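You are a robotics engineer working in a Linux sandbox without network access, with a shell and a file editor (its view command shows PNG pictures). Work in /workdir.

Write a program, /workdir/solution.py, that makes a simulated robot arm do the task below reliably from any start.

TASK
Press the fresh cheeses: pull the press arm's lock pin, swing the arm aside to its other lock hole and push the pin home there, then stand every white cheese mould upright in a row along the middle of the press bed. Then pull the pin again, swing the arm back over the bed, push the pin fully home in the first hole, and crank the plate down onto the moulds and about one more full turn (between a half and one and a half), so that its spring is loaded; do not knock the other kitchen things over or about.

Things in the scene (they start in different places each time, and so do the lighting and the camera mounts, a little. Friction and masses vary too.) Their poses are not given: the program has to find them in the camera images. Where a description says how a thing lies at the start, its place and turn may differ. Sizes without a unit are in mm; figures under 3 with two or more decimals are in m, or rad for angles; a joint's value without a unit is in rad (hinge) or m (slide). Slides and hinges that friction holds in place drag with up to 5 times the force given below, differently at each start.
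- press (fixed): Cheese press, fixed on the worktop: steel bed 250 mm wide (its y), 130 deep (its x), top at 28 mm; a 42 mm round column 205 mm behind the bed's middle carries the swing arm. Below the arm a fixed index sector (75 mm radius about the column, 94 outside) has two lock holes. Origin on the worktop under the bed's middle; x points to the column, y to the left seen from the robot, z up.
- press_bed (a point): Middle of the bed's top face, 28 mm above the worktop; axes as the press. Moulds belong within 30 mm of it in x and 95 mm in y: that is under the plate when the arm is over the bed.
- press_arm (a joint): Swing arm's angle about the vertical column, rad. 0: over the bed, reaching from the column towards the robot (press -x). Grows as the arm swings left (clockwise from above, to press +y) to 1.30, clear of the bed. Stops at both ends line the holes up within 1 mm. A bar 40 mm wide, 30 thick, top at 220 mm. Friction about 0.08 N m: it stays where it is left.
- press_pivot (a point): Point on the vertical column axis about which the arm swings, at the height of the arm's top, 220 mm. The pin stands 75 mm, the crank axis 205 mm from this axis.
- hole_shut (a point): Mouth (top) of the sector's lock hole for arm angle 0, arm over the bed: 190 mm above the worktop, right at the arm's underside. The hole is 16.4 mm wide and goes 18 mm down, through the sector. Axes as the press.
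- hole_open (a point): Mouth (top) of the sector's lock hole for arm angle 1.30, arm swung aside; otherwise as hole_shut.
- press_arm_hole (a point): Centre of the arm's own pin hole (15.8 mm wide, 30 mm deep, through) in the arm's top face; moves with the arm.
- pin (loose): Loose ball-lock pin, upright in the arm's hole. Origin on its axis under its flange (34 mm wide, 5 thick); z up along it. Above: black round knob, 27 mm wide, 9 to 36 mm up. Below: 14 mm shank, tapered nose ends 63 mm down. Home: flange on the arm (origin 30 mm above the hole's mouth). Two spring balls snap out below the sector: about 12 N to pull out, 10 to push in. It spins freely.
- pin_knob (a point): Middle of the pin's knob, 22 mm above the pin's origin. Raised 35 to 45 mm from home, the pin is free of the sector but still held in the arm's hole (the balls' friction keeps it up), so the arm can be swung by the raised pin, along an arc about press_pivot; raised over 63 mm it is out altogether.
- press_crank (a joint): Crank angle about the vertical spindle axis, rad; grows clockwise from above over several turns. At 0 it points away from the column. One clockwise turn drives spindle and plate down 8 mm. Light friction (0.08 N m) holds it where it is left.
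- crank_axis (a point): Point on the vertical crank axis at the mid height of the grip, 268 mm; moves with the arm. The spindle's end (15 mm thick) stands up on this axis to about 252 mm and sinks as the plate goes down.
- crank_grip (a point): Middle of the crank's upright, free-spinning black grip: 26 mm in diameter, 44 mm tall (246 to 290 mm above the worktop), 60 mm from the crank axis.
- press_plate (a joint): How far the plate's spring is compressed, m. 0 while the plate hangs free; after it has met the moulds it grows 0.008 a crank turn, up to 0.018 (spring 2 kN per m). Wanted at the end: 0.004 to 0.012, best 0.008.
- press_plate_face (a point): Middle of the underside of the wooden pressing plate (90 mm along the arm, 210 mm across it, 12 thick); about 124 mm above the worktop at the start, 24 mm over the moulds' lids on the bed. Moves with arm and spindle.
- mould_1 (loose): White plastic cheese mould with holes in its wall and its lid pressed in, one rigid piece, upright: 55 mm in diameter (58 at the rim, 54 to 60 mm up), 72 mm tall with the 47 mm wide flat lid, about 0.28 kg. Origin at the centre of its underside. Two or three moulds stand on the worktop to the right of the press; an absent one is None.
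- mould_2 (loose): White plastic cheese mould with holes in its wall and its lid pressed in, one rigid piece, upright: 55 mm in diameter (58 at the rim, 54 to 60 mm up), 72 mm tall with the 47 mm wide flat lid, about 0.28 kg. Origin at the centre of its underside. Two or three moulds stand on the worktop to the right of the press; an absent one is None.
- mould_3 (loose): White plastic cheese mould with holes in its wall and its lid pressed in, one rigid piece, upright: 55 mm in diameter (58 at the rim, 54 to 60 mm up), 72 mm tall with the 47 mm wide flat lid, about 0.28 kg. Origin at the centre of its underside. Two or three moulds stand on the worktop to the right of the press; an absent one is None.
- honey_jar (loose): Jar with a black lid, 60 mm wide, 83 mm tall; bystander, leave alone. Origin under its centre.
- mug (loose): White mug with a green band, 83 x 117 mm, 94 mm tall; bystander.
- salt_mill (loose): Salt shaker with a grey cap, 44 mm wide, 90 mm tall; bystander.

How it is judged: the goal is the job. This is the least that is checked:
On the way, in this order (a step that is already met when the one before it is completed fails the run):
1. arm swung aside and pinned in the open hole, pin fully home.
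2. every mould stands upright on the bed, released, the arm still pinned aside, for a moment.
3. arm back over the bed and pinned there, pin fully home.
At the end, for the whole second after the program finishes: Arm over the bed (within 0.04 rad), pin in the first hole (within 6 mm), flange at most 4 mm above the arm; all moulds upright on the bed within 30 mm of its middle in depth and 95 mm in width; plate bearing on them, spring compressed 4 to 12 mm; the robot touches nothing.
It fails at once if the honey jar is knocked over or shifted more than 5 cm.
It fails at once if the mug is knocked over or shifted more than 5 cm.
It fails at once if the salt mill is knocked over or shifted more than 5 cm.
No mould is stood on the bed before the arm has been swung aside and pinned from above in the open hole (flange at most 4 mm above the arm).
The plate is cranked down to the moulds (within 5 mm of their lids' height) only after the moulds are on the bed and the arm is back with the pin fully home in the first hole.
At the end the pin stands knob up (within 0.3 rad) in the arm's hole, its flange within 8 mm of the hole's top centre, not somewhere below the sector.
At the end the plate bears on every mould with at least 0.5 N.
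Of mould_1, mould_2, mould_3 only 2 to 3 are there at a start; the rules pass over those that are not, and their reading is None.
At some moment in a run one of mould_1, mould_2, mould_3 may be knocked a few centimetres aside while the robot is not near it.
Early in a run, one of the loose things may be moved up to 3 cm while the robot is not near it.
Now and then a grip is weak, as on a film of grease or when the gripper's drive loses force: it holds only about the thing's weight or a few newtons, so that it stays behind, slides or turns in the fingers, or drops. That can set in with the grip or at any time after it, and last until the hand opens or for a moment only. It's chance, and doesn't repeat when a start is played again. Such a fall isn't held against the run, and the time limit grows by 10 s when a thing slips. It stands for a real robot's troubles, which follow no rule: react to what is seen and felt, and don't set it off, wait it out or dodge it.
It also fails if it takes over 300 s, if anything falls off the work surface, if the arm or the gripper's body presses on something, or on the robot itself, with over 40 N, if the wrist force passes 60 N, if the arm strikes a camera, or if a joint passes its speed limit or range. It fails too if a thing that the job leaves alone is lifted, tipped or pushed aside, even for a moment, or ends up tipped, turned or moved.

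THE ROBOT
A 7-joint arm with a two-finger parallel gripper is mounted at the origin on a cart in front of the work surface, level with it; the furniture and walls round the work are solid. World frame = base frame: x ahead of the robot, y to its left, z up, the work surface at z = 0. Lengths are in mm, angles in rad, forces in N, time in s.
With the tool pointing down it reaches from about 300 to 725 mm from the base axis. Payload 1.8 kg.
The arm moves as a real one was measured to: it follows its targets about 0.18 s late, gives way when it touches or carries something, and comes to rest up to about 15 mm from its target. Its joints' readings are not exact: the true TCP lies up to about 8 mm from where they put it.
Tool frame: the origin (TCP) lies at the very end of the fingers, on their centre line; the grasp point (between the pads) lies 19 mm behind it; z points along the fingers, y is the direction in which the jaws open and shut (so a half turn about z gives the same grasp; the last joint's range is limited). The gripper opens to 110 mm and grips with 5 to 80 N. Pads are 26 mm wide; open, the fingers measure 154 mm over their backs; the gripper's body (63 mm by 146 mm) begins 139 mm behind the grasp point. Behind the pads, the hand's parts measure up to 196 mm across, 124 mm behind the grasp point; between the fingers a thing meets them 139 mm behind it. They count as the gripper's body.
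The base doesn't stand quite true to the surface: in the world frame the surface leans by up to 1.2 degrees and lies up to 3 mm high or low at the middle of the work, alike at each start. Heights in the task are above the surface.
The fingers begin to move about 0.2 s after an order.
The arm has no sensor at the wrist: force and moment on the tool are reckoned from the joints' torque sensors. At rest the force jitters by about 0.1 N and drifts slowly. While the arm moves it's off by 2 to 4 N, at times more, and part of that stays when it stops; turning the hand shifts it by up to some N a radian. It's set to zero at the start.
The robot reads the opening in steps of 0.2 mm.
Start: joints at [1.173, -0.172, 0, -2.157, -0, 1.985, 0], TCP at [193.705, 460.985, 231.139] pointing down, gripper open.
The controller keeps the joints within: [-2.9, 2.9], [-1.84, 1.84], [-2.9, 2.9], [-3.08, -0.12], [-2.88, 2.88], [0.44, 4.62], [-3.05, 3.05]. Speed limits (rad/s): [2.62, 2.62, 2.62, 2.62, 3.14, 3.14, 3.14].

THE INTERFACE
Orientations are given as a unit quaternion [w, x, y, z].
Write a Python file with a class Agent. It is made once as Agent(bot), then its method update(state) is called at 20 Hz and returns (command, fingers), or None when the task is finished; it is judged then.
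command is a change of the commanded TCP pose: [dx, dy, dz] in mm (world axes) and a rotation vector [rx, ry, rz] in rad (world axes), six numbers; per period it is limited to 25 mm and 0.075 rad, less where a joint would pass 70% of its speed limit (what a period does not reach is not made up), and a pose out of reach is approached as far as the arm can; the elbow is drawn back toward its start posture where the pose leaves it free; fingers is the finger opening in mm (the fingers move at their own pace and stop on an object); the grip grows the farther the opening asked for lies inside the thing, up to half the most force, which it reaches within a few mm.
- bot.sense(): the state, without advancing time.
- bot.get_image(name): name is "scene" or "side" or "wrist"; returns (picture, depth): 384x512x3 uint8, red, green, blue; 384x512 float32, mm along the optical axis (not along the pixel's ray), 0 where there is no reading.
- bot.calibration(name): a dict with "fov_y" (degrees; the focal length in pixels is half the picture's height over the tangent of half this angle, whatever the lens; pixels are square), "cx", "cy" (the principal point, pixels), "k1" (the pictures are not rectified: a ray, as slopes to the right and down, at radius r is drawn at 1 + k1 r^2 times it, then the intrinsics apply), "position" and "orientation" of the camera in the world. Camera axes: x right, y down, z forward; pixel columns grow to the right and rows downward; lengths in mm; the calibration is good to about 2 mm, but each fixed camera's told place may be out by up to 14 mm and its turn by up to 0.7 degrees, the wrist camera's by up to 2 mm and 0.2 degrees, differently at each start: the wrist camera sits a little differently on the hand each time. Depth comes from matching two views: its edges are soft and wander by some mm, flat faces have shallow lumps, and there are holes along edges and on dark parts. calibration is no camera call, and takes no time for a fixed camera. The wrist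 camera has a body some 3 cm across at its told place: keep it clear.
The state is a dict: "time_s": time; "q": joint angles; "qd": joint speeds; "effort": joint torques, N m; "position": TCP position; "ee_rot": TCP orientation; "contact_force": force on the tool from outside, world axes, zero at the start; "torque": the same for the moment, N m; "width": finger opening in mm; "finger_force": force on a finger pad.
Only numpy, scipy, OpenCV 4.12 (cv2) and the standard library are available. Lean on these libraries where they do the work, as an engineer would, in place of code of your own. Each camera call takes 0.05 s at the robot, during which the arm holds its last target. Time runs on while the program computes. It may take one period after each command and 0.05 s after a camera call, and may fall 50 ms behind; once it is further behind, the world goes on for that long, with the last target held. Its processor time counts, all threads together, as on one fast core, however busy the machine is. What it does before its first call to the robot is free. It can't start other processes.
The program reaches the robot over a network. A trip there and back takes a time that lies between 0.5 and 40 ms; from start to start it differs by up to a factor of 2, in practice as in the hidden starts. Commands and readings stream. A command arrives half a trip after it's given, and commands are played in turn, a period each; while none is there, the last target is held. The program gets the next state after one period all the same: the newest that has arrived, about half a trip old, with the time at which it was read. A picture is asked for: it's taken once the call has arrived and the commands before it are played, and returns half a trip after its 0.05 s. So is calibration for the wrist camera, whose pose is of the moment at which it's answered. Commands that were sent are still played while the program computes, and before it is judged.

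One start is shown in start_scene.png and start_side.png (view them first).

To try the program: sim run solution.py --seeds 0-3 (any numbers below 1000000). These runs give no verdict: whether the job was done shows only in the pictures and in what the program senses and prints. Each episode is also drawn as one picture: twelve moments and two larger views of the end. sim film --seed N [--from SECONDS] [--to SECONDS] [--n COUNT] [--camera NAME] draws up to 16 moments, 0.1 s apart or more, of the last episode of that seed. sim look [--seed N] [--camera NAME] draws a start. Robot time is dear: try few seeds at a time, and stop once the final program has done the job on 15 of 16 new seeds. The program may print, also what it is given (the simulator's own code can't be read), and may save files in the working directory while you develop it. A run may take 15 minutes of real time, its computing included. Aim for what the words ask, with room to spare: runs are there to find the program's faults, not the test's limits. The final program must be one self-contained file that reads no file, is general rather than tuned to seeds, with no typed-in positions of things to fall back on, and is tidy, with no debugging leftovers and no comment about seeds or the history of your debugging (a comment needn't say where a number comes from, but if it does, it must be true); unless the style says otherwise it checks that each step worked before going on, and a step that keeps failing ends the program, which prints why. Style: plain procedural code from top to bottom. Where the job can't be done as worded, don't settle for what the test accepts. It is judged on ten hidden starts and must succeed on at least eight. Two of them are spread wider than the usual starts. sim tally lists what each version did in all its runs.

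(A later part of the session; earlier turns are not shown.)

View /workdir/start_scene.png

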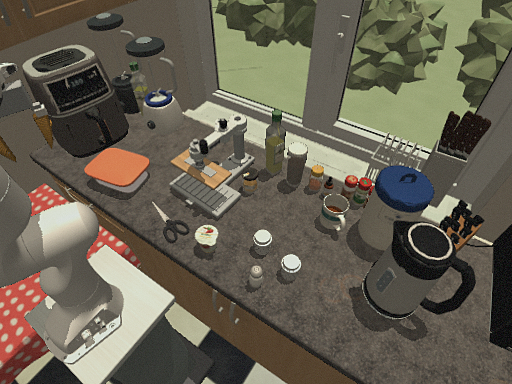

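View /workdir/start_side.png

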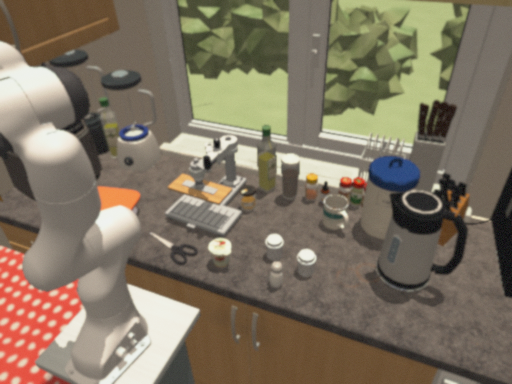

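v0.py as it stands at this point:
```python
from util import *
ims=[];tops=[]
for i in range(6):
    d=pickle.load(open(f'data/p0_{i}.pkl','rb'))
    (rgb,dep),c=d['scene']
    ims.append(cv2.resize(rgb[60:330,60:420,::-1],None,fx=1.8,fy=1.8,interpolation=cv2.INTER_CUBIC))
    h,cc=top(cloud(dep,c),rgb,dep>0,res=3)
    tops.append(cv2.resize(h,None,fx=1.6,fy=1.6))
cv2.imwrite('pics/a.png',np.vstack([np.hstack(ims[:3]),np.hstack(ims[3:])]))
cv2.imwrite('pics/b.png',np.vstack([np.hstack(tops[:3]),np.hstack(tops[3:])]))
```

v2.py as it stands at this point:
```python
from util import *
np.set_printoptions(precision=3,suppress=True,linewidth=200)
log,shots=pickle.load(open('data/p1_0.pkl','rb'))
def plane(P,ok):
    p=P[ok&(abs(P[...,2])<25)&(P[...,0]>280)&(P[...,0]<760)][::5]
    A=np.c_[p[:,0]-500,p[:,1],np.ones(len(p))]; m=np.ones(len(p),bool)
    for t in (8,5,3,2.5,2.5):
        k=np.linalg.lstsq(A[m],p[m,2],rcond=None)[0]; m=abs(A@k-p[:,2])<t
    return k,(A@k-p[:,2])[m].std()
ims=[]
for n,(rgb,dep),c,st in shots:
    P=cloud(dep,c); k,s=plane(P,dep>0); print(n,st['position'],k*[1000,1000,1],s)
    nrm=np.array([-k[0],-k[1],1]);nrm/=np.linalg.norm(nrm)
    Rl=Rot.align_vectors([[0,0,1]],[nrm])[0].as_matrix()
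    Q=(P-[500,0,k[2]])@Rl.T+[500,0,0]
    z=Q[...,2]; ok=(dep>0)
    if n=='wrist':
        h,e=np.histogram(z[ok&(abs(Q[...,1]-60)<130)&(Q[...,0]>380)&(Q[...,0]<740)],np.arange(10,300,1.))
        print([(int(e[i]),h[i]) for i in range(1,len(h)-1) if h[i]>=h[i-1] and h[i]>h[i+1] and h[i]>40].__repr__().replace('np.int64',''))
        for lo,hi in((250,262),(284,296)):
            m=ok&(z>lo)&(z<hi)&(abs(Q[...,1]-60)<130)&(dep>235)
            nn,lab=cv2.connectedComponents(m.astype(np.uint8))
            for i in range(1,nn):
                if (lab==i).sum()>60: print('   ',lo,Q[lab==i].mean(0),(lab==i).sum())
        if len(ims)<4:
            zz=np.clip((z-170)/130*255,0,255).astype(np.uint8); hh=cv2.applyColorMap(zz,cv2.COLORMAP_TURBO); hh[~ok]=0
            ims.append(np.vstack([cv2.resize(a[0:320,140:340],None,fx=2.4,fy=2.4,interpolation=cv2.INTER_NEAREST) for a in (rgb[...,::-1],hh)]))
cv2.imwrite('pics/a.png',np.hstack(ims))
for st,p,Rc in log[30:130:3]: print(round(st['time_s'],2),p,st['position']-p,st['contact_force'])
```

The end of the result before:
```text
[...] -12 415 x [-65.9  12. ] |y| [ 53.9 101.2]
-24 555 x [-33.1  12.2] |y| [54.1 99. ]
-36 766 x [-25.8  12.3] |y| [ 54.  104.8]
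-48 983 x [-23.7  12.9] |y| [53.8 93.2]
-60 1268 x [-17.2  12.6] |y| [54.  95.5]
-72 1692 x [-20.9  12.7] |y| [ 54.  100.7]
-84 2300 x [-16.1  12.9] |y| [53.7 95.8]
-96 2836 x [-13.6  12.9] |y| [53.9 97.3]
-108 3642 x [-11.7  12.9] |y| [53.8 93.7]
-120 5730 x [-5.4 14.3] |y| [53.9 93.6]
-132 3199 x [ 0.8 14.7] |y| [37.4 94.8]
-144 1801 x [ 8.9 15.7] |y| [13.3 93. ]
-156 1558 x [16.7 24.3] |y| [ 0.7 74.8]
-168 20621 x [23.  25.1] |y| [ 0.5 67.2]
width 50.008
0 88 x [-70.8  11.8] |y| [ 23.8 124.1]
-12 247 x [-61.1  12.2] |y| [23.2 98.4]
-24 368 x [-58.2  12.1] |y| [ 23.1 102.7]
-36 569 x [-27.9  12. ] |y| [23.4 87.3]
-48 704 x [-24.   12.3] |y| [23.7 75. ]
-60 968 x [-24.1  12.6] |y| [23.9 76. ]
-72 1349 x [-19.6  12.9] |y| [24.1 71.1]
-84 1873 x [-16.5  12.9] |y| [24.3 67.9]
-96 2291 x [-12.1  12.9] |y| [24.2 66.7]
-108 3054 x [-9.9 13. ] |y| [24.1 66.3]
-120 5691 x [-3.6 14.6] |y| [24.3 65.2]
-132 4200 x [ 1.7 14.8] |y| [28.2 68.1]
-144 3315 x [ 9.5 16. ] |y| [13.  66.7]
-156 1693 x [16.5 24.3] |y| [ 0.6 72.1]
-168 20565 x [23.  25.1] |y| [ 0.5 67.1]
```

```bash
cd /workdir; cat > solution.py <<'E'
"""Cheese press: unpin and swing the arm aside, load the moulds, swing back, pin and crank.

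Lengths are in mm, angles in rad, forces in N. Positions are in the table frame: the
world frame levelled on the worktop as the last wrist picture showed it. Every function
that moves the robot is a generator that yields one command per control period.
"""
from types import SimpleNamespace

import cv2
import numpy as np
from scipy import ndimage
from scipy.spatial import cKDTree
from scipy.spatial.transform import Rotation

PERIOD = 0.05
UP = np.array([0.0, 0.0, 1.0])
WORK_MIDDLE = np.array([500.0, 0.0, 0.0])   # the table frame is levelled about this point

# The press.
BED_TOP = 28.0
ARM_TOP = 220.0
PIN_RADIUS = 75.0          # pivot to pin
SPINDLE_RADIUS = 205.0     # pivot to crank axis, and pivot to the bed's middle
OPEN_ANGLE = 1.30
KNOB_HEIGHT = 36.5         # knob's top above the arm with the pin home
KNOB_WIDTH = 27.0
PIN_LIFT = 40.0
CRANK_RADIUS = 60.0
CRANK_GRIP_TOP = 290.0
CRANK_GRIP_WIDTH = 26.0
PITCH = 8.0
PLATE_THICKNESS = 12.0
SPRING_TRAVEL = 8.0

# The moulds.
MOULD_HEIGHT = 72.0
MOULD_WIDTH = 58.0
SLOT_SPACING = 66.0

# The hand.
WIDE_OPEN = 110.0
MOULD_OPENING = 86.0
POST_OPENING = 60.0        # for the pin's knob and the crank's grip
KNOB_GRASP = 26.0          # fingertips below the knob's top
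CRANK_GRASP = 29.0         # fingertips below the grip's top
MOULD_GRASP = 26.0         # fingertips above the mould's underside
TRAVEL_HEIGHT = 330.0      # fingertips clear the whole press
ATTEMPTS = 5


class Failure(Exception):
    """A step that cannot be completed."""


def report(r, text):
    print(f"{r.state['time_s']:6.1f} s  {text}")


# ---------------------------------------------------------------- geometry

def rotation(quaternion):
    return Rotation.from_quat(np.roll(quaternion, -1))


def heading(angle):
    return np.array([np.cos(angle), np.sin(angle)])


def bearing(vector):
    return np.arctan2(vector[1], vector[0])


def wrap(angle):
    return (angle + np.pi) % (2 * np.pi) - np.pi


def pointing_down(yaw):
    """Hand orientation with its camera side (tool x) towards yaw; the jaws move across that."""
    return Rotation.from_euler("xz", [np.pi, yaw])


def to_table(level, world):
    return (world - level.origin) @ level.turn.as_matrix().T + WORK_MIDDLE


def to_world(level, point):
    return level.turn.inv().apply(point - WORK_MIDDLE) + level.origin


def on_arm(press, radius, angle):
    """Place of a point of the swing arm, at radius from the pivot, for an arm angle."""
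    return press.pivot - radius * heading(press.yaw - angle)


def on_bed(press, x, y):
    return on_arm(press, SPINDLE_RADIUS - x, 0.0) + y * heading(press.yaw + np.pi / 2)


def bed_coordinates(press, xy):
    axes = np.array([heading(press.yaw), heading(press.yaw + np.pi / 2)])
    return (xy - on_bed(press, 0.0, 0.0)) @ axes.T


# ---------------------------------------------------------------- motion

def tcp(r):
    return to_table(r.level, r.state["position"])


def hand_turn(r):
    return r.level.turn * rotation(r.state["ee_rot"])


def goal(r):
    return to_table(r.level, r.goal)


def force(r):
    """Force on the tool, averaged over the last three periods."""
    return np.mean(r.forces[-3:], axis=0)


def send(r, shift=(0, 0, 0), turn=(0, 0, 0)):
    r.state = yield np.r_[shift, turn], r.fingers
    r.forces = r.forces[-2:] + [r.state["contact_force"]]


def wait(r, seconds):
    for _ in range(round(seconds / PERIOD)):
        yield from send(r)


def come_to_rest(r):
    yield from wait(r, 0.25)
    for _ in range(20):
        if np.abs(r.state["qd"]).max() < 0.012:
            return
        yield from send(r)


def advance(r, point, turn=None):
    """Move the goal pose on to a nearby pose within one period."""
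    new_goal = to_world(r.level, point)
    new_turn = r.goal_turn if turn is None else r.level.turn.inv() * turn
    shift, spin = new_goal - r.goal, (new_turn * r.goal_turn.inv()).as_rotvec()
    r.goal, r.goal_turn = new_goal, new_turn
    yield from send(r, shift, spin)


def progress(duration, ramp=0.45):
    """Fractions of a motion, one per period: duration at full speed, with soft ends."""
    cruise = np.ones(max(int(np.ceil(duration / PERIOD)), 1))
    speed = np.convolve(cruise, np.hanning(round(ramp / PERIOD) + 2)[1:-1])
    return np.cumsum(speed) / speed.sum()


def move(r, point, turn=None, speed=220.0):
    """Move the goal pose along a straight line."""
    start, start_turn = goal(r), r.level.turn * r.goal_turn
    spin = np.zeros(3) if turn is None else (turn * start_turn.inv()).as_rotvec()
    duration = max(np.linalg.norm(point - start) / speed, np.linalg.norm(spin) / 1.0)
    for s in progress(duration):
        yield from advance(r, start + s * (point - start), Rotation.from_rotvec(s * spin) * start_turn)


def settle(r, tolerance=1.0, axes=(1, 1, 1)):
    """Trim the command until the measured pose has reached the goal pose."""
    yield from come_to_rest(r)
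    for _ in range(50):
        error = (r.goal - r.state["position"]) * axes
        twist = (r.goal_turn * rotation(r.state["ee_rot"]).inv()).as_rotvec() * min(axes)
        if np.linalg.norm(error) < tolerance and np.linalg.norm(twist) < 0.012 * tolerance:
            break
        yield from send(r, np.clip(0.11 * error, -0.7, 0.7), 0.1 * twist)
    yield from come_to_rest(r)


def rise(r, height, speed=220.0):
    if goal(r)[2] < height - 3:
        yield from move(r, np.r_[goal(r)[:2], height], speed=speed)


def travel(r, point, turn):
    """Go up, across above everything on the worktop, and down to a pose."""
    yield from rise(r, TRAVEL_HEIGHT)
    yield from move(r, np.r_[point[:2], max(point[2], TRAVEL_HEIGHT)], turn)
    if point[2] < TRAVEL_HEIGHT:
        yield from move(r, point)
    yield from come_to_rest(r)


def set_fingers(r, opening):
    """Order an opening and wait until the fingers stand still."""
    r.fingers = opening
    yield from wait(r, 0.35)
    for _ in range(30):
        before = r.state["width"]
        yield from wait(r, 0.1)
        if abs(r.state["width"] - before) < 0.3:
            return


def holds(r, width):
    return abs(r.state["width"] - width) < 7.0


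def press_down(r, travel_limit, force_limit, speed):
    """Lower the hand until it meets force_limit; tell whether it did."""
    rest = force(r)[2]
    for _ in range(int(travel_limit / (speed * PERIOD))):
        yield from advance(r, goal(r) - speed * PERIOD * UP)
        if force(r)[2] - rest > force_limit:
            return True
    return False


def descend(r, point, speed=110.0):
    """Go down with open fingers; stop and back off if they run into something."""
    start, rest = goal(r), force(r)[2]
    for s in progress(np.linalg.norm(point - start) / speed):
        yield from advance(r, start + s * (point - start))
        if force(r)[2] - rest > 14.0:
            report(r, "the fingers ran into something")
            yield from move(r, start)
            return False
    yield from settle(r)
    return True


def unload(r):
    """Take the goal back to where the hand is, so that it does not jump on release."""
    yield from move(r, tcp(r))
    yield from come_to_rest(r)


# ---------------------------------------------------------------- vision

def pixel_rays(calibration, shape):
    focal = shape[0] / 2 / np.tan(np.radians(calibration["fov_y"]) / 2)
    matrix = np.array([[focal, 0, calibration["cx"]], [0, focal, calibration["cy"]], [0, 0, 1]])
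    pixels = np.dstack(np.meshgrid(np.arange(shape[1]), np.arange(shape[0]))).astype(np.float32)
    slopes = cv2.undistortPoints(pixels.reshape(-1, 1, 2), matrix, np.array([calibration["k1"], 0, 0, 0]))
    return np.dstack([slopes.reshape(*shape, 2), np.ones(shape)])


def fit_level(world):
    """The table frame, from the plane of the worktop among the points."""
    near = world[::7] - WORK_MIDDLE
    near = near[(np.abs(near[:, 2]) < 26) & (np.abs(near[:, 0]) < 260) & (np.abs(near[:, 1]) < 600)]
    if len(near) < 300:
        raise Failure("the worktop is not in view")
    design = np.c_[near[:, :2], np.ones(len(near))]
    residual = near[:, 2] - np.median(near[:, 2])
    for band in (10.0, 6.0, 4.0, 3.0, 2.5):
        inside = np.abs(residual) < band
        plane = np.linalg.lstsq(design[inside], near[inside, 2], rcond=None)[0]
        residual = near[:, 2] - design @ plane
    turn = Rotation.align_vectors([UP], [[-plane[0], -plane[1], 1.0]])[0]
    return SimpleNamespace(turn=turn, origin=WORK_MIDDLE + plane[2] * UP)


def look(r, camera="wrist"):
    """Coloured points in the table frame, without the hand and the soft depth edges."""
    picture, depth = r.bot.get_image(camera)
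    calibration = r.bot.calibration(camera)
    if camera not in r.rays:
        r.rays[camera] = pixel_rays(calibration, depth.shape)
    camera_turn = rotation(calibration["orientation"]).as_matrix()
    world = (r.rays[camera] * depth[..., None]) @ camera_turn.T + calibration["position"]

    seen = depth > 0
    kernel = np.ones((3, 3), np.uint8)
    step = cv2.dilate(depth, kernel) - cv2.erode(np.where(seen, depth, np.float32(1e4)), kernel)
    tool = (world - r.state["position"]) @ rotation(r.state["ee_rot"]).as_matrix()
    near_hand = seen & (tool[..., 2] < 4) & (np.abs(tool[..., 0]) < 36) & (np.abs(tool[..., 1]) < 110)
    hand = near_hand & ((np.abs(tool[..., 1]) > r.state["width"] / 2 - 2) | (tool[..., 2] < -110))
    keep = seen & (step < 0.035 * depth) & (cv2.dilate(hand.astype(np.uint8), kernel, iterations=2) == 0)

    level = fit_level(world[keep])
    points = to_table(level, world[keep])
    if camera == "wrist":
        r.level = level
    else:
        points += r.camera_shift[camera]
    return SimpleNamespace(points=points, colours=picture[keep].astype(float))


def between(points, low, high):
    return (points[:, 2] > low) & (points[:, 2] < high)


def within(points, xy, radius):
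    return np.linalg.norm(points[:, :2] - xy, axis=1) < radius


def clusters(points, cell):
    """Split points into the groups that hang together seen from above."""
    if len(points) == 0:
        return []
    cells = ((points[:, :2] - points[:, :2].min(axis=0)) / cell).astype(int)
    grid = np.zeros(cells.max(axis=0) + 1, bool)
    grid[tuple(cells.T)] = True
    labels, count = ndimage.label(grid, np.ones((3, 3)))
    labels = labels[tuple(cells.T)]
    return [points[labels == label] for label in range(1, count + 1)]


def outline(points):
    """Centre, long side, short side and bearing of the long side, seen from above."""
    corners = cv2.boxPoints(cv2.minAreaRect(points[:, :2].astype(np.float32))).astype(float)
    short, long = sorted(np.diff(corners[:3], axis=0), key=np.linalg.norm)
    return corners.mean(axis=0), np.linalg.norm(long), np.linalg.norm(short), bearing(long)


def find_top(view, xy, radius, low, high, slab=5.0):
    """Centre of the top of the highest thing near xy between two heights, or None."""
    points = view.points[between(view.points, low, high)]
    points = points[within(points, xy, radius)]
    if len(points) < 25:
        return None
    points = points[points[:, 2] > np.sort(points[:, 2])[-10] - slab]
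    points = max(clusters(points, 3.0), key=len)
    centre = outline(points)[0]
    middle = np.argsort(np.linalg.norm(points[:, :2] - centre, axis=1))[:max(len(points) // 3, 1)]
    return np.r_[centre, np.median(points[middle, 2])]


def wooden_points(view, low, high):
    red, green, blue = view.colours.T
    wooden = (red > 1.3 * blue) & (green > 1.12 * blue) & (red > green) & (red < 1.6 * green)
    return view.points[wooden & between(view.points, low, high)]


def find_plate(view):
    """Centre of the wooden plate and the press's yaw, roughly, or None."""
    for group in sorted(clusters(wooden_points(view, 122, 150), 24.0), key=len, reverse=True):
        centre, long, short, direction = outline(group)
        if len(group) > 100 and 170 < long < 250 and 55 < short < 125:
            return centre, wrap(2 * direction - np.pi) / 2
    return None


def find_arm(view, guess):
    """Pivot and bearing (from the spindle to the pivot) of the swing arm, or None."""
    bar = view.points[between(view.points, ARM_TOP - 4, ARM_TOP + 7)]
    groups = clusters(bar[within(bar, guess.pivot, 240.0)], 8.0)
    if not groups:
        return None
    bar = max(groups, key=len)
    cells = np.unique(np.round(bar[:, :2] / 2), axis=0) * 2
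    middle = cells.mean(axis=0)
    axis = np.linalg.svd(cells - middle, full_matrices=False)[2][0]
    axis *= np.sign(axis @ (guess.pivot - middle))
    hub_radius = 33.0
    hub = middle + axis * (np.percentile((cells - middle) @ axis, 99.7) - hub_radius)
    if within(bar, hub, hub_radius).sum() < 300:
        return None
    hub_top = np.median(bar[within(bar, hub, hub_radius), 2])
    cap = find_top(view, hub, 22.0, hub_top + 2.2, hub_top + 9)
    boss = view.points[between(view.points, ARM_TOP + 13, ARM_TOP + 21)]
    boss = boss[within(boss, hub - SPINDLE_RADIUS * axis, 34.0)]
    if cap is None or len(boss) < 100:
        return None
    shank = cells[np.abs((cells - cap[:2]) @ axis + 140) < 32]
    if len(shank) < 200:
        return None
    across = np.array([-axis[1], axis[0]])
    side = np.percentile((shank - cap[:2]) @ across, [3, 97]).mean()
    return cap[:2], bearing(140 * axis - side * across)


def pin_lift(view, knob):
    """Height of the pin above home, from its knob and the arm's top beside it."""
    bar = view.points[between(view.points, ARM_TOP - 5, ARM_TOP + 3)]
    bar = bar[within(bar, knob[:2], 60.0)]
    return knob[2] - KNOB_HEIGHT - (np.median(bar[:, 2]) if len(bar) > 50 else ARM_TOP)


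def find_knob(view, xy, radius=22.0):
    return find_top(view, xy, radius, ARM_TOP + 25, ARM_TOP + 110)


def find_crank_grip(view, axis):
    return find_top(view, axis, CRANK_RADIUS + 25, CRANK_GRIP_TOP - 15, CRANK_GRIP_TOP + 8)


def plate_top(view, axis):
    wood = wooden_points(view, BED_TOP + 60, BED_TOP + 130)
    wood = wood[within(wood, axis, 115.0)]
    if len(wood) < 200:
        raise Failure("the plate is not in view")
    return np.median(wood[:, 2])


def pale_points(view):
    brightest = view.colours.max(axis=1)
    return view.points[(brightest > 90) & (view.colours.min(axis=1) > 0.72 * brightest)]


def find_moulds(view, press):
    """Centres of the undersides of the upright moulds, on the bed and to the right of it."""
    pale = pale_points(view)
    moulds = []
    for base in (0.0, BED_TOP):
        top = base + MOULD_HEIGHT
        lids = pale[between(pale, top - 6, top + 6)]
        higher = view.points[between(view.points, top + 8, top + 30)]
        for lid in clusters(lids[within(lids, on_bed(press, 0.0, -200.0), 480.0)], 4.0):
            centre, long, short, _ = outline(lid)
            x, y = bed_coordinates(press, centre)
            over_bed = abs(x) < 70 and abs(y) < 130
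            flat_disc = 28 < short and long < 56 and within(lid, centre, 12.0).sum() > 0.12 * len(lid)
            if (len(lid) > 30 and flat_disc and over_bed == (base > 0)
                    and abs(np.median(lid[:, 2]) - top) < 4.5 and within(higher, centre, 22.0).sum() < 6):
                moulds.append(np.r_[centre, base])
    return moulds


def nearest(places, xy, radius):
    places = [place for place in places if np.linalg.norm(place[:2] - xy) < radius]
    return min(places, key=lambda place: np.linalg.norm(place[:2] - xy), default=None)


# ---------------------------------------------------------------- the press arm and its pin

def inspect_arm(r, press, angle):
    """Look down on the arm, expected near angle; return its pivot, its bearing and the view."""
    for back in (50.0, 65.0, 35.0, 80.0):
        r.fingers = WIDE_OPEN
        place = np.r_[on_arm(press, PIN_RADIUS + back, angle), TRAVEL_HEIGHT]
        yield from travel(r, place, pointing_down(press.yaw - angle))
        view = look(r)
        arm = find_arm(view, press)
        if arm is not None:
            return *arm, view
    raise Failure("the press arm is not seen from above")


def locate_press(r):
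    """Find the press with the fixed cameras, then measure it with the wrist camera."""
    plates = {camera: find_plate(look(r, camera)) for camera in r.camera_shift}
    plates = {camera: plate for camera, plate in plates.items() if plate is not None}
    if not plates:
        raise Failure("neither fixed camera shows the press")
    centre, yaw = next(iter(plates.values()))
    press = SimpleNamespace(pivot=centre + SPINDLE_RADIUS * heading(yaw), yaw=yaw, angle=0.0)
    for _ in range(2):
        press.pivot, press.yaw, _ = yield from inspect_arm(r, press, 0.0)
    for camera, (centre, _) in plates.items():
        r.camera_shift[camera] = np.r_[on_bed(press, 0.0, 0.0) - centre, 0.0]
    report(r, f"press: pivot at {press.pivot.round(1)}, yaw {press.yaw:.3f}")
    return press


def inspect_pin(r, press):
    """Bring the pivot and the arm angle up to date; return the knob's top and the pin's lift."""
    press.pivot, direction, view = yield from inspect_arm(r, press, press.angle)
    press.angle = wrap(press.yaw - direction)
    knob = find_knob(view, on_arm(press, PIN_RADIUS, press.angle))
    if knob is None:
        raise Failure("the pin is not in the arm's hole")
    lift = pin_lift(view, knob)
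    report(r, f"arm at {press.angle:.3f} rad, pin {lift:.1f} mm above home")
    return knob, lift


def grasp_post(r, top, depth, width, yaw, find):
    """Take the knob or the crank's grip from above; return its top, or None if that fails."""
    r.fingers = POST_OPENING
    yield from move(r, np.r_[top[:2], max(top[2] + 20, CRANK_GRIP_TOP + 20)], pointing_down(yaw))
    yield from settle(r, 2.5)
    top = find(look(r), top[:2])
    if top is None or not (yield from descend(r, top - depth * UP, 70.0)):
        return None
    yield from set_fingers(r, 0.0)
    return top if holds(r, width) else None


def raise_pin(r, lift):
    """Pull the held pin up to the height at which the arm is free; tell whether it got there."""
    for _ in range(4):
        yield from move(r, np.r_[goal(r)[:2], tcp(r)[2] + PIN_LIFT - lift], speed=35.0)
        yield from settle(r, axes=(0, 0, 1))
        view = look(r)
        knob = find_knob(view, tcp(r)[:2], 16.0)
        if knob is None or not holds(r, KNOB_WIDTH):
            return False
        lift = pin_lift(view, knob)
        report(r, f"pin raised {lift:.1f} mm, held {knob[2] - tcp(r)[2]:.1f} mm deep")
        if knob[2] - tcp(r)[2] < KNOB_GRASP - 10:
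            return False
        if abs(lift - PIN_LIFT) < 3:
            return True
    return False


def swing(r, press, target):
    """Lead the raised pin along its arc until the arm lies against the stop at target."""
    start, height = press.angle, goal(r)[2]
    offset = goal(r)[:2] - on_arm(press, PIN_RADIUS, start)
    end = target + (0.07 if target > 0 else -0.07)
    for s in progress(abs(end - start) / 0.45):
        angle = start + s * (end - start)
        height += np.clip(0.08 * (r.pin_height - tcp(r)[2]), -0.3, 0.3)
        place = np.r_[on_arm(press, PIN_RADIUS, angle) + offset, height]
        yield from advance(r, place, pointing_down(press.yaw - np.clip(angle, 0.0, OPEN_ANGLE)))
        press.angle = np.clip(wrap(press.yaw - bearing(press.pivot - tcp(r)[:2])), 0.0, OPEN_ANGLE)
        if not holds(r, KNOB_WIDTH) or np.linalg.norm(force(r)) > 35.0:
            return False
    yield from come_to_rest(r)
    press.angle = target
    return True


def pin_arm_at(r, press, target):
    """Pull the pin, swing the arm to target and push the pin home, until that is seen done."""
    for attempt in range(ATTEMPTS + 1):
        knob, lift = yield from inspect_pin(r, press)
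        if abs(press.angle - target) < 0.05 and lift < 2.0:
            return
        if attempt == ATTEMPTS:
            raise Failure(f"the arm could not be pinned at {target} rad")
        knob = yield from grasp_post(r, knob, KNOB_GRASP, KNOB_WIDTH, press.yaw - press.angle, find_knob)
        if knob is not None and (yield from raise_pin(r, lift)):
            r.pin_height = tcp(r)[2]
            if (yield from swing(r, press, target)):
                yield from press_down(r, PIN_LIFT + 30, 24.0, 20.0)
                yield from wait(r, 0.2)
        yield from unload(r)
        yield from set_fingers(r, POST_OPENING)


# ---------------------------------------------------------------- the moulds

def obstacles(views, mould):
    """Thinned points of everything that stands on the worktop, except the mould itself."""
    points = np.vstack([view.points for view in views])
    points = points[between(points, 14, TRAVEL_HEIGHT - 15) & within(points, WORK_MIDDLE[:2], 650.0)]
    points = points[~within(points, mould[:2], MOULD_WIDTH / 2 + 8) & ~within(points, np.zeros(2), 220.0)]
    cells, counts = np.unique((points // 8).astype(int), axis=0, return_counts=True)
    return (cells[counts > 1] + 0.5) * 8


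def hand_clearance(points, place, turn, opening):
    """Least distance from the points to the hand at a pose, or on its way down to that."""
    half = opening / 2
    parts = (  # in the tool frame: middle in x, half sizes in x and y, start behind the fingertips
        (0.0, 13.0, half + 14, 0.0), (0.0, 13.0, half + 22, 35.0), (0.0, 32.0, half + 43, 120.0),
        (0.0, 32.0, 73.0, 155.0), (65.0, 30.0, 40.0, 195.0), (0.0, 65.0, 65.0, 225.0))
    x, y, z = turn.inv().apply(points - place).T
    gaps = [np.linalg.norm(np.maximum([np.abs(x - middle) - half_x, np.abs(y) - half_y, z + start], 0), axis=0)
            for middle, half_x, half_y, start in parts]
    return np.min(gaps, initial=np.inf)


def grasp_yaw(points, mould, preferred):
    """The hand's yaw that leaves most room round the mould, near preferred if there is a choice."""
    place = mould + MOULD_GRASP * UP
    points = points[within(points, mould[:2], 180.0) & (points[:, 2] > mould[2] + 12)]
    yaws = np.arange(-2.9, 0.3, 0.1)
    room = [min(hand_clearance(points, place, pointing_down(yaw), MOULD_OPENING), 28.0) for yaw in yaws]
    return yaws[np.argmax(room - 3.0 * np.abs(yaws - preferred))]


def carry_route(points, start, end):
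    """A via point and the fingertips' height for the lowest short way from start to end."""
    tops = np.c_[points[:, :2], points[:, 2] + MOULD_GRASP + 20]
    fractions = np.linspace(0, 1, 16)[:, None]
    routes = []
    for shift in np.mgrid[-160:161:40, -80:81:80].reshape(2, -1).T:
        via = (start + end) / 2 + shift
        if not 330 < np.linalg.norm(via) < 700:
            continue
        path = np.vstack([start + fractions * (via - start), via + fractions * (end - via)])
        distance = cKDTree(path).query(tops[:, :2], distance_upper_bound=120.0)[0]
        height = max(tops[distance < 58, 2].max(initial=BED_TOP + MOULD_GRASP + 20),
                     tops[distance < 100, 2].max(initial=0.0) - 140)
        length = np.linalg.norm(via - start) + np.linalg.norm(end - via)
        routes.append((height + 0.2 * length, height, via))
    _, height, via = min(routes, key=lambda route: route[0])
    return via, height


def survey(r, press):
    """Look at the bed from above and at the worktop from the side; return the views and moulds."""
    r.fingers = WIDE_OPEN
    yield from travel(r, np.r_[on_bed(press, 0.0, 10.0), TRAVEL_HEIGHT], pointing_down(press.yaw - np.pi / 2))
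    views = [look(r), look(r, "scene"), look(r, "side")]
    moulds = []
    for view in views:
        moulds += [mould for mould in find_moulds(view, press) if nearest(moulds, mould[:2], 45.0) is None]
    return views[:2], moulds


def pick_mould(r, press, mould, views):
    """Grasp an upright mould; return the obstacles round it, or None if that fails."""
    yaw = grasp_yaw(obstacles(views, mould), mould, press.yaw - np.pi / 2)
    yield from travel(r, np.r_[mould[:2] - 30 * heading(yaw), mould[2] + 215], pointing_down(yaw))
    close_view = look(r)
    found = nearest(find_moulds(close_view, press), mould[:2], 70.0)
    if found is None:
        return None
    for view in views:
        view.points = view.points[~within(view.points, mould[:2], MOULD_WIDTH / 2 + 12)]
    points = obstacles(views + [close_view], found)
    yaw = grasp_yaw(points, found, yaw)
    r.fingers = MOULD_OPENING
    yield from move(r, np.r_[found[:2], goal(r)[2]], pointing_down(yaw))
    yield from move(r, found + (MOULD_HEIGHT + 35) * UP)
    yield from settle(r, 2.5)
    found = nearest(find_moulds(look(r), press), found[:2], 15.0)
    if found is None or not (yield from descend(r, found + MOULD_GRASP * UP)):
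        return None
    yield from set_fingers(r, MOULD_WIDTH - 20)
    return points if holds(r, MOULD_WIDTH) else None


def held_lid(r):
    """Centre of the held mould's lid, or None."""
    return find_top(look(r), tcp(r)[:2], 32.0, tcp(r)[2] + 5, tcp(r)[2] + MOULD_HEIGHT)


def place_mould(r, press, slot, points):
    """Carry the held mould to its slot and stand it there."""
    target = on_bed(press, 0.0, slot)
    turn = pointing_down(press.yaw - np.pi / 2)
    via, height = carry_route(points, goal(r)[:2], target)
    report(r, f"carrying the mould at {height - MOULD_GRASP:.0f} mm")
    legs = [(goal(r)[:2], None), (via, None), (target, turn)]
    for xy, leg_turn in legs:
        yield from move(r, np.r_[xy, height], leg_turn, speed=140.0)
        if not holds(r, MOULD_WIDTH):
            report(r, "the mould slipped out")
            return
    yield from move(r, np.r_[target, BED_TOP + MOULD_GRASP + 18], speed=110.0)
    yield from settle(r, 2.0)
    lid = held_lid(r)
    if lid is None:
        return
    yield from move(r, tcp(r) + np.r_[target, BED_TOP + MOULD_HEIGHT + 7] - lid, speed=60.0)
    yield from come_to_rest(r)
    yield from press_down(r, 25.0, 6.0, 15.0)
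    yield from unload(r)


def load_moulds(r, press):
    """Stand every mould on the bed, in a row along its middle."""
    for _ in range(3 + ATTEMPTS):
        views, moulds = yield from survey(r, press)
        slots = SLOT_SPACING * np.array([1, 0, -1] if len(moulds) > 2 else [1, -1])
        placed = [nearest(moulds, on_bed(press, 0.0, slot), 12.0) for slot in slots]
        waiting = [mould for mould in moulds if not any(mould is other for other in placed)]
        report(r, f"moulds at {[bed_coordinates(press, mould[:2]).round().tolist() for mould in moulds]}"
                  f" from the bed's middle, {len(waiting)} to move")
        if not waiting and len(moulds) >= 2:
            return
        if not waiting:
            continue
        mould = min(waiting, key=lambda place: np.linalg.norm(place[:2] - on_bed(press, 0.0, 0.0)))
        slot = next(slot for slot, occupant in zip(slots, placed) if occupant is None)
        points = yield from pick_mould(r, press, mould, views)
        if points is not None:
            yield from place_mould(r, press, slot, points)
        yield from set_fingers(r, MOULD_OPENING)
        yield from rise(r, TRAVEL_HEIGHT)
    raise Failure("the moulds could not all be stood on the bed")


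# ---------------------------------------------------------------- the crank

def inspect_crank(r, press):
    """Look down on the crank; return its grip's top and the height of the plate's top."""
    axis = on_bed(press, 0.0, 0.0)
    r.fingers = WIDE_OPEN
    yield from travel(r, np.r_[on_bed(press, -25.0, 0.0), TRAVEL_HEIGHT + 10], pointing_down(press.yaw))
    view = look(r)
    grip = find_crank_grip(view, axis)
    if grip is None:
        raise Failure("the crank's grip is not in view")
    return grip, plate_top(view, axis)


def turn_crank(r, axis, angle):
    """Lead the held grip clockwise through angle; return how far it got."""
    start = previous = bearing(tcp(r)[:2] - axis)
    height, turned = goal(r)[2], 0.0
    for s in progress(angle / 1.5, ramp=0.8):
        yield from advance(r, np.r_[axis + CRANK_RADIUS * heading(start - s * angle), height])
        if not holds(r, CRANK_GRIP_WIDTH) or np.linalg.norm(force(r)) > 35.0:
            report(r, "lost the crank")
            break
        now = bearing(tcp(r)[:2] - axis)
        turned, previous = turned + wrap(previous - now), now
    return turned


def crank_down(r, press):
    """Crank the plate on to the moulds and one turn further."""
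    axis = on_bed(press, 0.0, 0.0)
    resting_height = BED_TOP + MOULD_HEIGHT + PLATE_THICKNESS
    grip, plate = yield from inspect_crank(r, press)
    remaining = (plate - resting_height + SPRING_TRAVEL) / PITCH * 2 * np.pi
    report(r, f"plate {plate - resting_height:.1f} mm above the lids")
    for _ in range(ATTEMPTS):
        before, turned = bearing(grip[:2] - axis), 0.0
        held = yield from grasp_post(r, grip, CRANK_GRASP, CRANK_GRIP_WIDTH, press.yaw,
                                     lambda view, _: find_crank_grip(view, axis))
        if held is not None:
            turned = yield from turn_crank(r, axis, remaining)
        yield from come_to_rest(r)
        yield from unload(r)
        yield from set_fingers(r, POST_OPENING)
        grip, plate = yield from inspect_crank(r, press)
        remaining -= turned + wrap(before - turned - bearing(grip[:2] - axis))
        report(r, f"plate {plate - resting_height:.1f} mm above the lids, {remaining / 2 / np.pi:.2f} turns to go")
        if remaining < 0.8:
            if abs(plate - resting_height) > 2.5:
                raise Failure("the plate does not rest on the moulds")
            return
    raise Failure("the crank could not be turned far enough")


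# ---------------------------------------------------------------- the job

def press_cheeses(bot, state):
    r = SimpleNamespace(
        bot=bot, state=state, forces=[state["contact_force"]], fingers=WIDE_OPEN,
        goal=state["position"], goal_turn=rotation(state["ee_rot"]),
        level=SimpleNamespace(turn=Rotation.identity(), origin=WORK_MIDDLE),
        rays={}, camera_shift={"scene": np.zeros(3), "side": np.zeros(3)})
    try:
        press = yield from locate_press(r)
        yield from pin_arm_at(r, press, OPEN_ANGLE)
        yield from load_moulds(r, press)
        yield from pin_arm_at(r, press, 0.0)
        yield from crank_down(r, press)
        report(r, "done")
    except Failure as failure:
        report(r, f"giving up: {failure}")


class Agent:
    def __init__(self, bot):
        self.bot = bot
        self.job = None

    def update(self, state):
        try:
            if self.job is None:
                self.job = press_cheeses(self.bot, state)
                return next(self.job)
            return self.job.send(state)
        except StopIteration:
            return None
E
cat > off.py <<'E'
import pickle, numpy as np, time
import solution as S
from types import SimpleNamespace as NS
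from scipy.spatial.transform import Rotation
np.set_printoptions(precision=2,suppress=True,linewidth=200)
class B:
    def __init__(s,im,c): s.im,s.c=im,c
    def get_image(s,n): return s.im
    def calibration(s,n): return s.c
def mk(n,im,c,st):
    r=NS(bot=B(im,c),state=st,rays={},camera_shift={'scene':np.zeros(3),'side':np.zeros(3)},level=None)
    return r,S.look(r,n)
if __name__=='__main__':
  for i in range(6):
    d=pickle.load(open(f'data/p0_{i}.pkl','rb'))
    for n in ('scene','side'):
        t=time.process_time()
        r,v=mk(n,*d[n],d['st']); pl=S.find_plate(v)
        if pl is None: print(i,n,None); continue
        press=NS(pivot=pl[0]+205*S.heading(pl[1]),yaw=pl[1])
        print(i,n,pl,S.find_moulds(v,press),time.process_time()-t)
  log,shots=pickle.load(open('data/p1_0.pkl','rb'))
  for n,im,c,st in shots:
    r,v=mk(n,im,c,st)
    if n!='wrist': print(S.find_plate(v)); continue
    press=NS(pivot=np.array([710,90.]),yaw=0.12)
    print(S.find_arm(v,press),S.find_knob(v,np.array([640,85])),S.find_crank_grip(v,np.array([512,68])),S.find_moulds(v,press))
E
python3 off.py
```

```text
0 scene (array([507.67,  80.16]), np.float64(0.16099618651551673)) [array([ 435.65, -282.67,    0.  ]), array([ 453.2 , -408.35,    0.  ])] 0.20008833199999987
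0 side (array([507.89,  67.21]), np.float64(0.13349007319746597)) [array([ 432.18, -294.1 ,    0.  ]), array([ 448.21, -413.97,    0.  ])] 0.20642705000000006
1 scene (array([493.8 ,  38.35]), np.float64(-0.11343612680823778)) [array([ 356.91, -320.67,    0.  ]), array([ 499.07, -429.39,    0.  ]), array([ 606.48, -255.15,    0.  ])] 0.193091444
1 side (array([506.32,  35.49]), np.float64(-0.10454621037723744)) [array([ 375.27, -321.95,    0.  ]), array([ 515.72, -423.7 ,    0.  ])] 0.19188897500000013
2 scene (array([486.66,  20.8 ]), np.float64(0.049914691750212015)) [array([ 516.44, -293.32,    0.  ]), array([ 600.77, -154.09,    0.  ])] 0.19216227899999994
2 side (array([499.38,  12.66]), np.float64(0.03614993145105627)) [array([ 525.21, -297.25,    0.  ])] 0.20409411199999994
3 scene (array([507.99,  20.03]), np.float64(-0.13434838990196862)) [array([ 346.05, -327.63,    0.  ]), array([ 453.27, -272.65,    0.  ]), array([ 561.53, -271.91,    0.  ])] 0.2083774599999999
3 side (array([504.97,  29.73]), np.float64(-0.16034900576098243)) [array([ 345.95, -319.43,    0.  ]), array([ 453.28, -264.05,    0.  ]), array([ 555.39, -262.27,    0.  ])] 0.1919648180000002
4 scene (array([507.8 ,  43.96]), np.float64(-0.12166261562248004)) [array([ 451.08, -445.07,    0.  ]), array([ 527.49, -154.33,    0.  ])] 0.19253859699999998
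4 side (array([517.25,  45.11]), np.float64(-0.14471245853493464)) [array([ 462.55, -444.78,    0.  ]), array([ 531.9 , -152.99,    0.  ])] 0.20691523100000042
5 scene (array([519.38,  67.85]), np.float64(-0.06179706203690194)) [array([ 390.98, -431.69,    0.  ]), array([ 449.93, -229.64,    0.  ])] 0.20627720000000016
5 side (array([506.92,  72.11]), np.float64(-0.0306162899770841)) [array([ 378.76, -427.48,    0.  ]), array([ 436.21, -227.82,    0.  ])] 0.20648306000000005
(array([507.67,  80.16]), np.float64(0.16099618651551673))
(array([507.89,  67.21]), np.float64(0.13349007319746597))
(array([709.04,  95.52]), np.float64(0.14332495438515017)) [641.48  84.67 257.99] [454.4   70.92 288.48] [array([ 444.54, -288.3 ,    0.  ]), array([ 459.7 , -406.92,    0.  ])]
(array([715.57,  96.22]), np.float64(0.13901551520711222)) [641.91  85.45 258.07] None []
None [640.34  85.72 258.21] [455.12  73.05 288.68] [array([ 444.85, -287.13,    0.  ])]
(array([715.74,  96.55]), np.float64(0.1353159719681001)) [641.57  85.69 258.4 ] [455.03  72.64 288.62] [array([ 444.95, -289.03,    0.  ])]
None [642.28  84.18 257.75] [452.66  65.85 288.54] []
(array([510.33,  80.66]), np.float64(0.12836780280902582))
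(array([509.2 ,  70.02]), np.float64(0.1236884590976226))
None None None [array([ 439.38, -293.07,    0.  ]), array([ 456.64, -416.92,    0.  ])]
None None None [array([ 438.7 , -291.08,    0.  ]), array([ 456.27, -414.41,    0.  ])]
```

```bash
cd /workdir; python3 - <<'E'
s=open('solution.py').read()
s=s.replace('''    centre = outline(points)[0]
    middle = np.argsort(np.linalg.norm(points[:, :2] - centre, axis=1))[:max(len(points) // 3, 1)]
    return np.r_[centre, np.median(points[middle, 2])]
''','''    return np.r_[outline(points)[0], np.median(points[:, 2])]
''')
s=s.replace('''    boss = view.points[between(view.points, ARM_TOP + 13, ARM_TOP + 21)]
    boss = boss[within(boss, hub - SPINDLE_RADIUS * axis, 34.0)]
    if cap is None or len(boss) < 100:
        return None
''','''    knob = find_knob(view, hub - PIN_RADIUS * axis)
    if cap is None or knob is None or abs(np.linalg.norm(knob[:2] - cap[:2]) - PIN_RADIUS) > 6:
        return None
''').replace("for back in (50.0, 65.0, 35.0, 80.0)","for back in (45.0, 25.0, 65.0, 35.0)")
open('solution.py','w').write(s)
E
cat > dev.py <<'E'
import sys, os, pickle, traceback, numpy as np
sys.path.insert(0,'/workdir')
import solution as S
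class Bot:
    def __init__(s,b,a): s.b=b; s.a=a
    def get_image(s,n): s.im=s.b.get_image(n); return s.im
    def calibration(s,n):
        c=s.b.calibration(n); s.a.shots.append((n,s.im,c,s.a.st)); return c
class Agent:
    def __init__(s,bot):
        s.log=[]; s.shots=[]; s.a=S.Agent(Bot(bot,s))
    def update(s,st):
        s.st=st
        try: out=s.a.update(st)
        except Exception: traceback.print_exc(file=sys.stdout); out=None
        if out is not None:
            g=s.a.job; names=[]; r=g.gi_frame.f_locals['r']
            while g is not None and hasattr(g,'gi_code'): names.append(g.gi_code.co_name); g=g.gi_yieldfrom
            s.log.append((st,out,r.goal.copy(),names[1:]))
        else:
            name='/workdir/data/run_%04d.pkl'%np.random.default_rng().integers(10000); print(name)
            pickle.dump((s.log,s.shots),open(name,'wb'))
        return out
E
time sim run dev.py --seeds 1
```

```text
seed 1: ran (92.24 s, 0.23 s of it while the program computed)
  peaks (forces smoothed over 0.04 s; joint_speed as a share of its limit): {'wrist_N': 26.7, 'joint_speed': 0.29}
  printed:
       7.5 s  press: pivot at [715.4  96.3], yaw 0.130
       9.2 s  arm at -0.000 rad, pin 0.3 mm above home
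      18.3 s  pin raised 40.8 mm, held 26.1 mm deep
      28.9 s  arm at 0.935 rad, pin 37.6 mm above home
      37.6 s  pin raised 38.2 mm, held 26.1 mm deep
      45.8 s  arm at 1.175 rad, pin 33.5 mm above home
      53.9 s  pin raised 39.9 mm, held 26.6 mm deep
      61.3 s  arm at 1.183 rad, pin 35.6 mm above home
      68.7 s  pin raised 38.5 mm, held 26.3 mm deep
      76.1 s  arm at 1.187 rad, pin 33.5 mm above home
      83.3 s  pin raised 39.3 mm, held 26.3 mm deep
      90.8 s  arm at 1.212 rad, pin 33.6 mm above home
      90.8 s  giving up: the arm could not be pinned at 1.3 rad
    /workdir/data/run_9140.pkl
seed 1 drawn, picture: /workdir/pics/film_8_1.png
1 run

real	1m38.116s
user	0m0.023s
sys	0m0.004s
```

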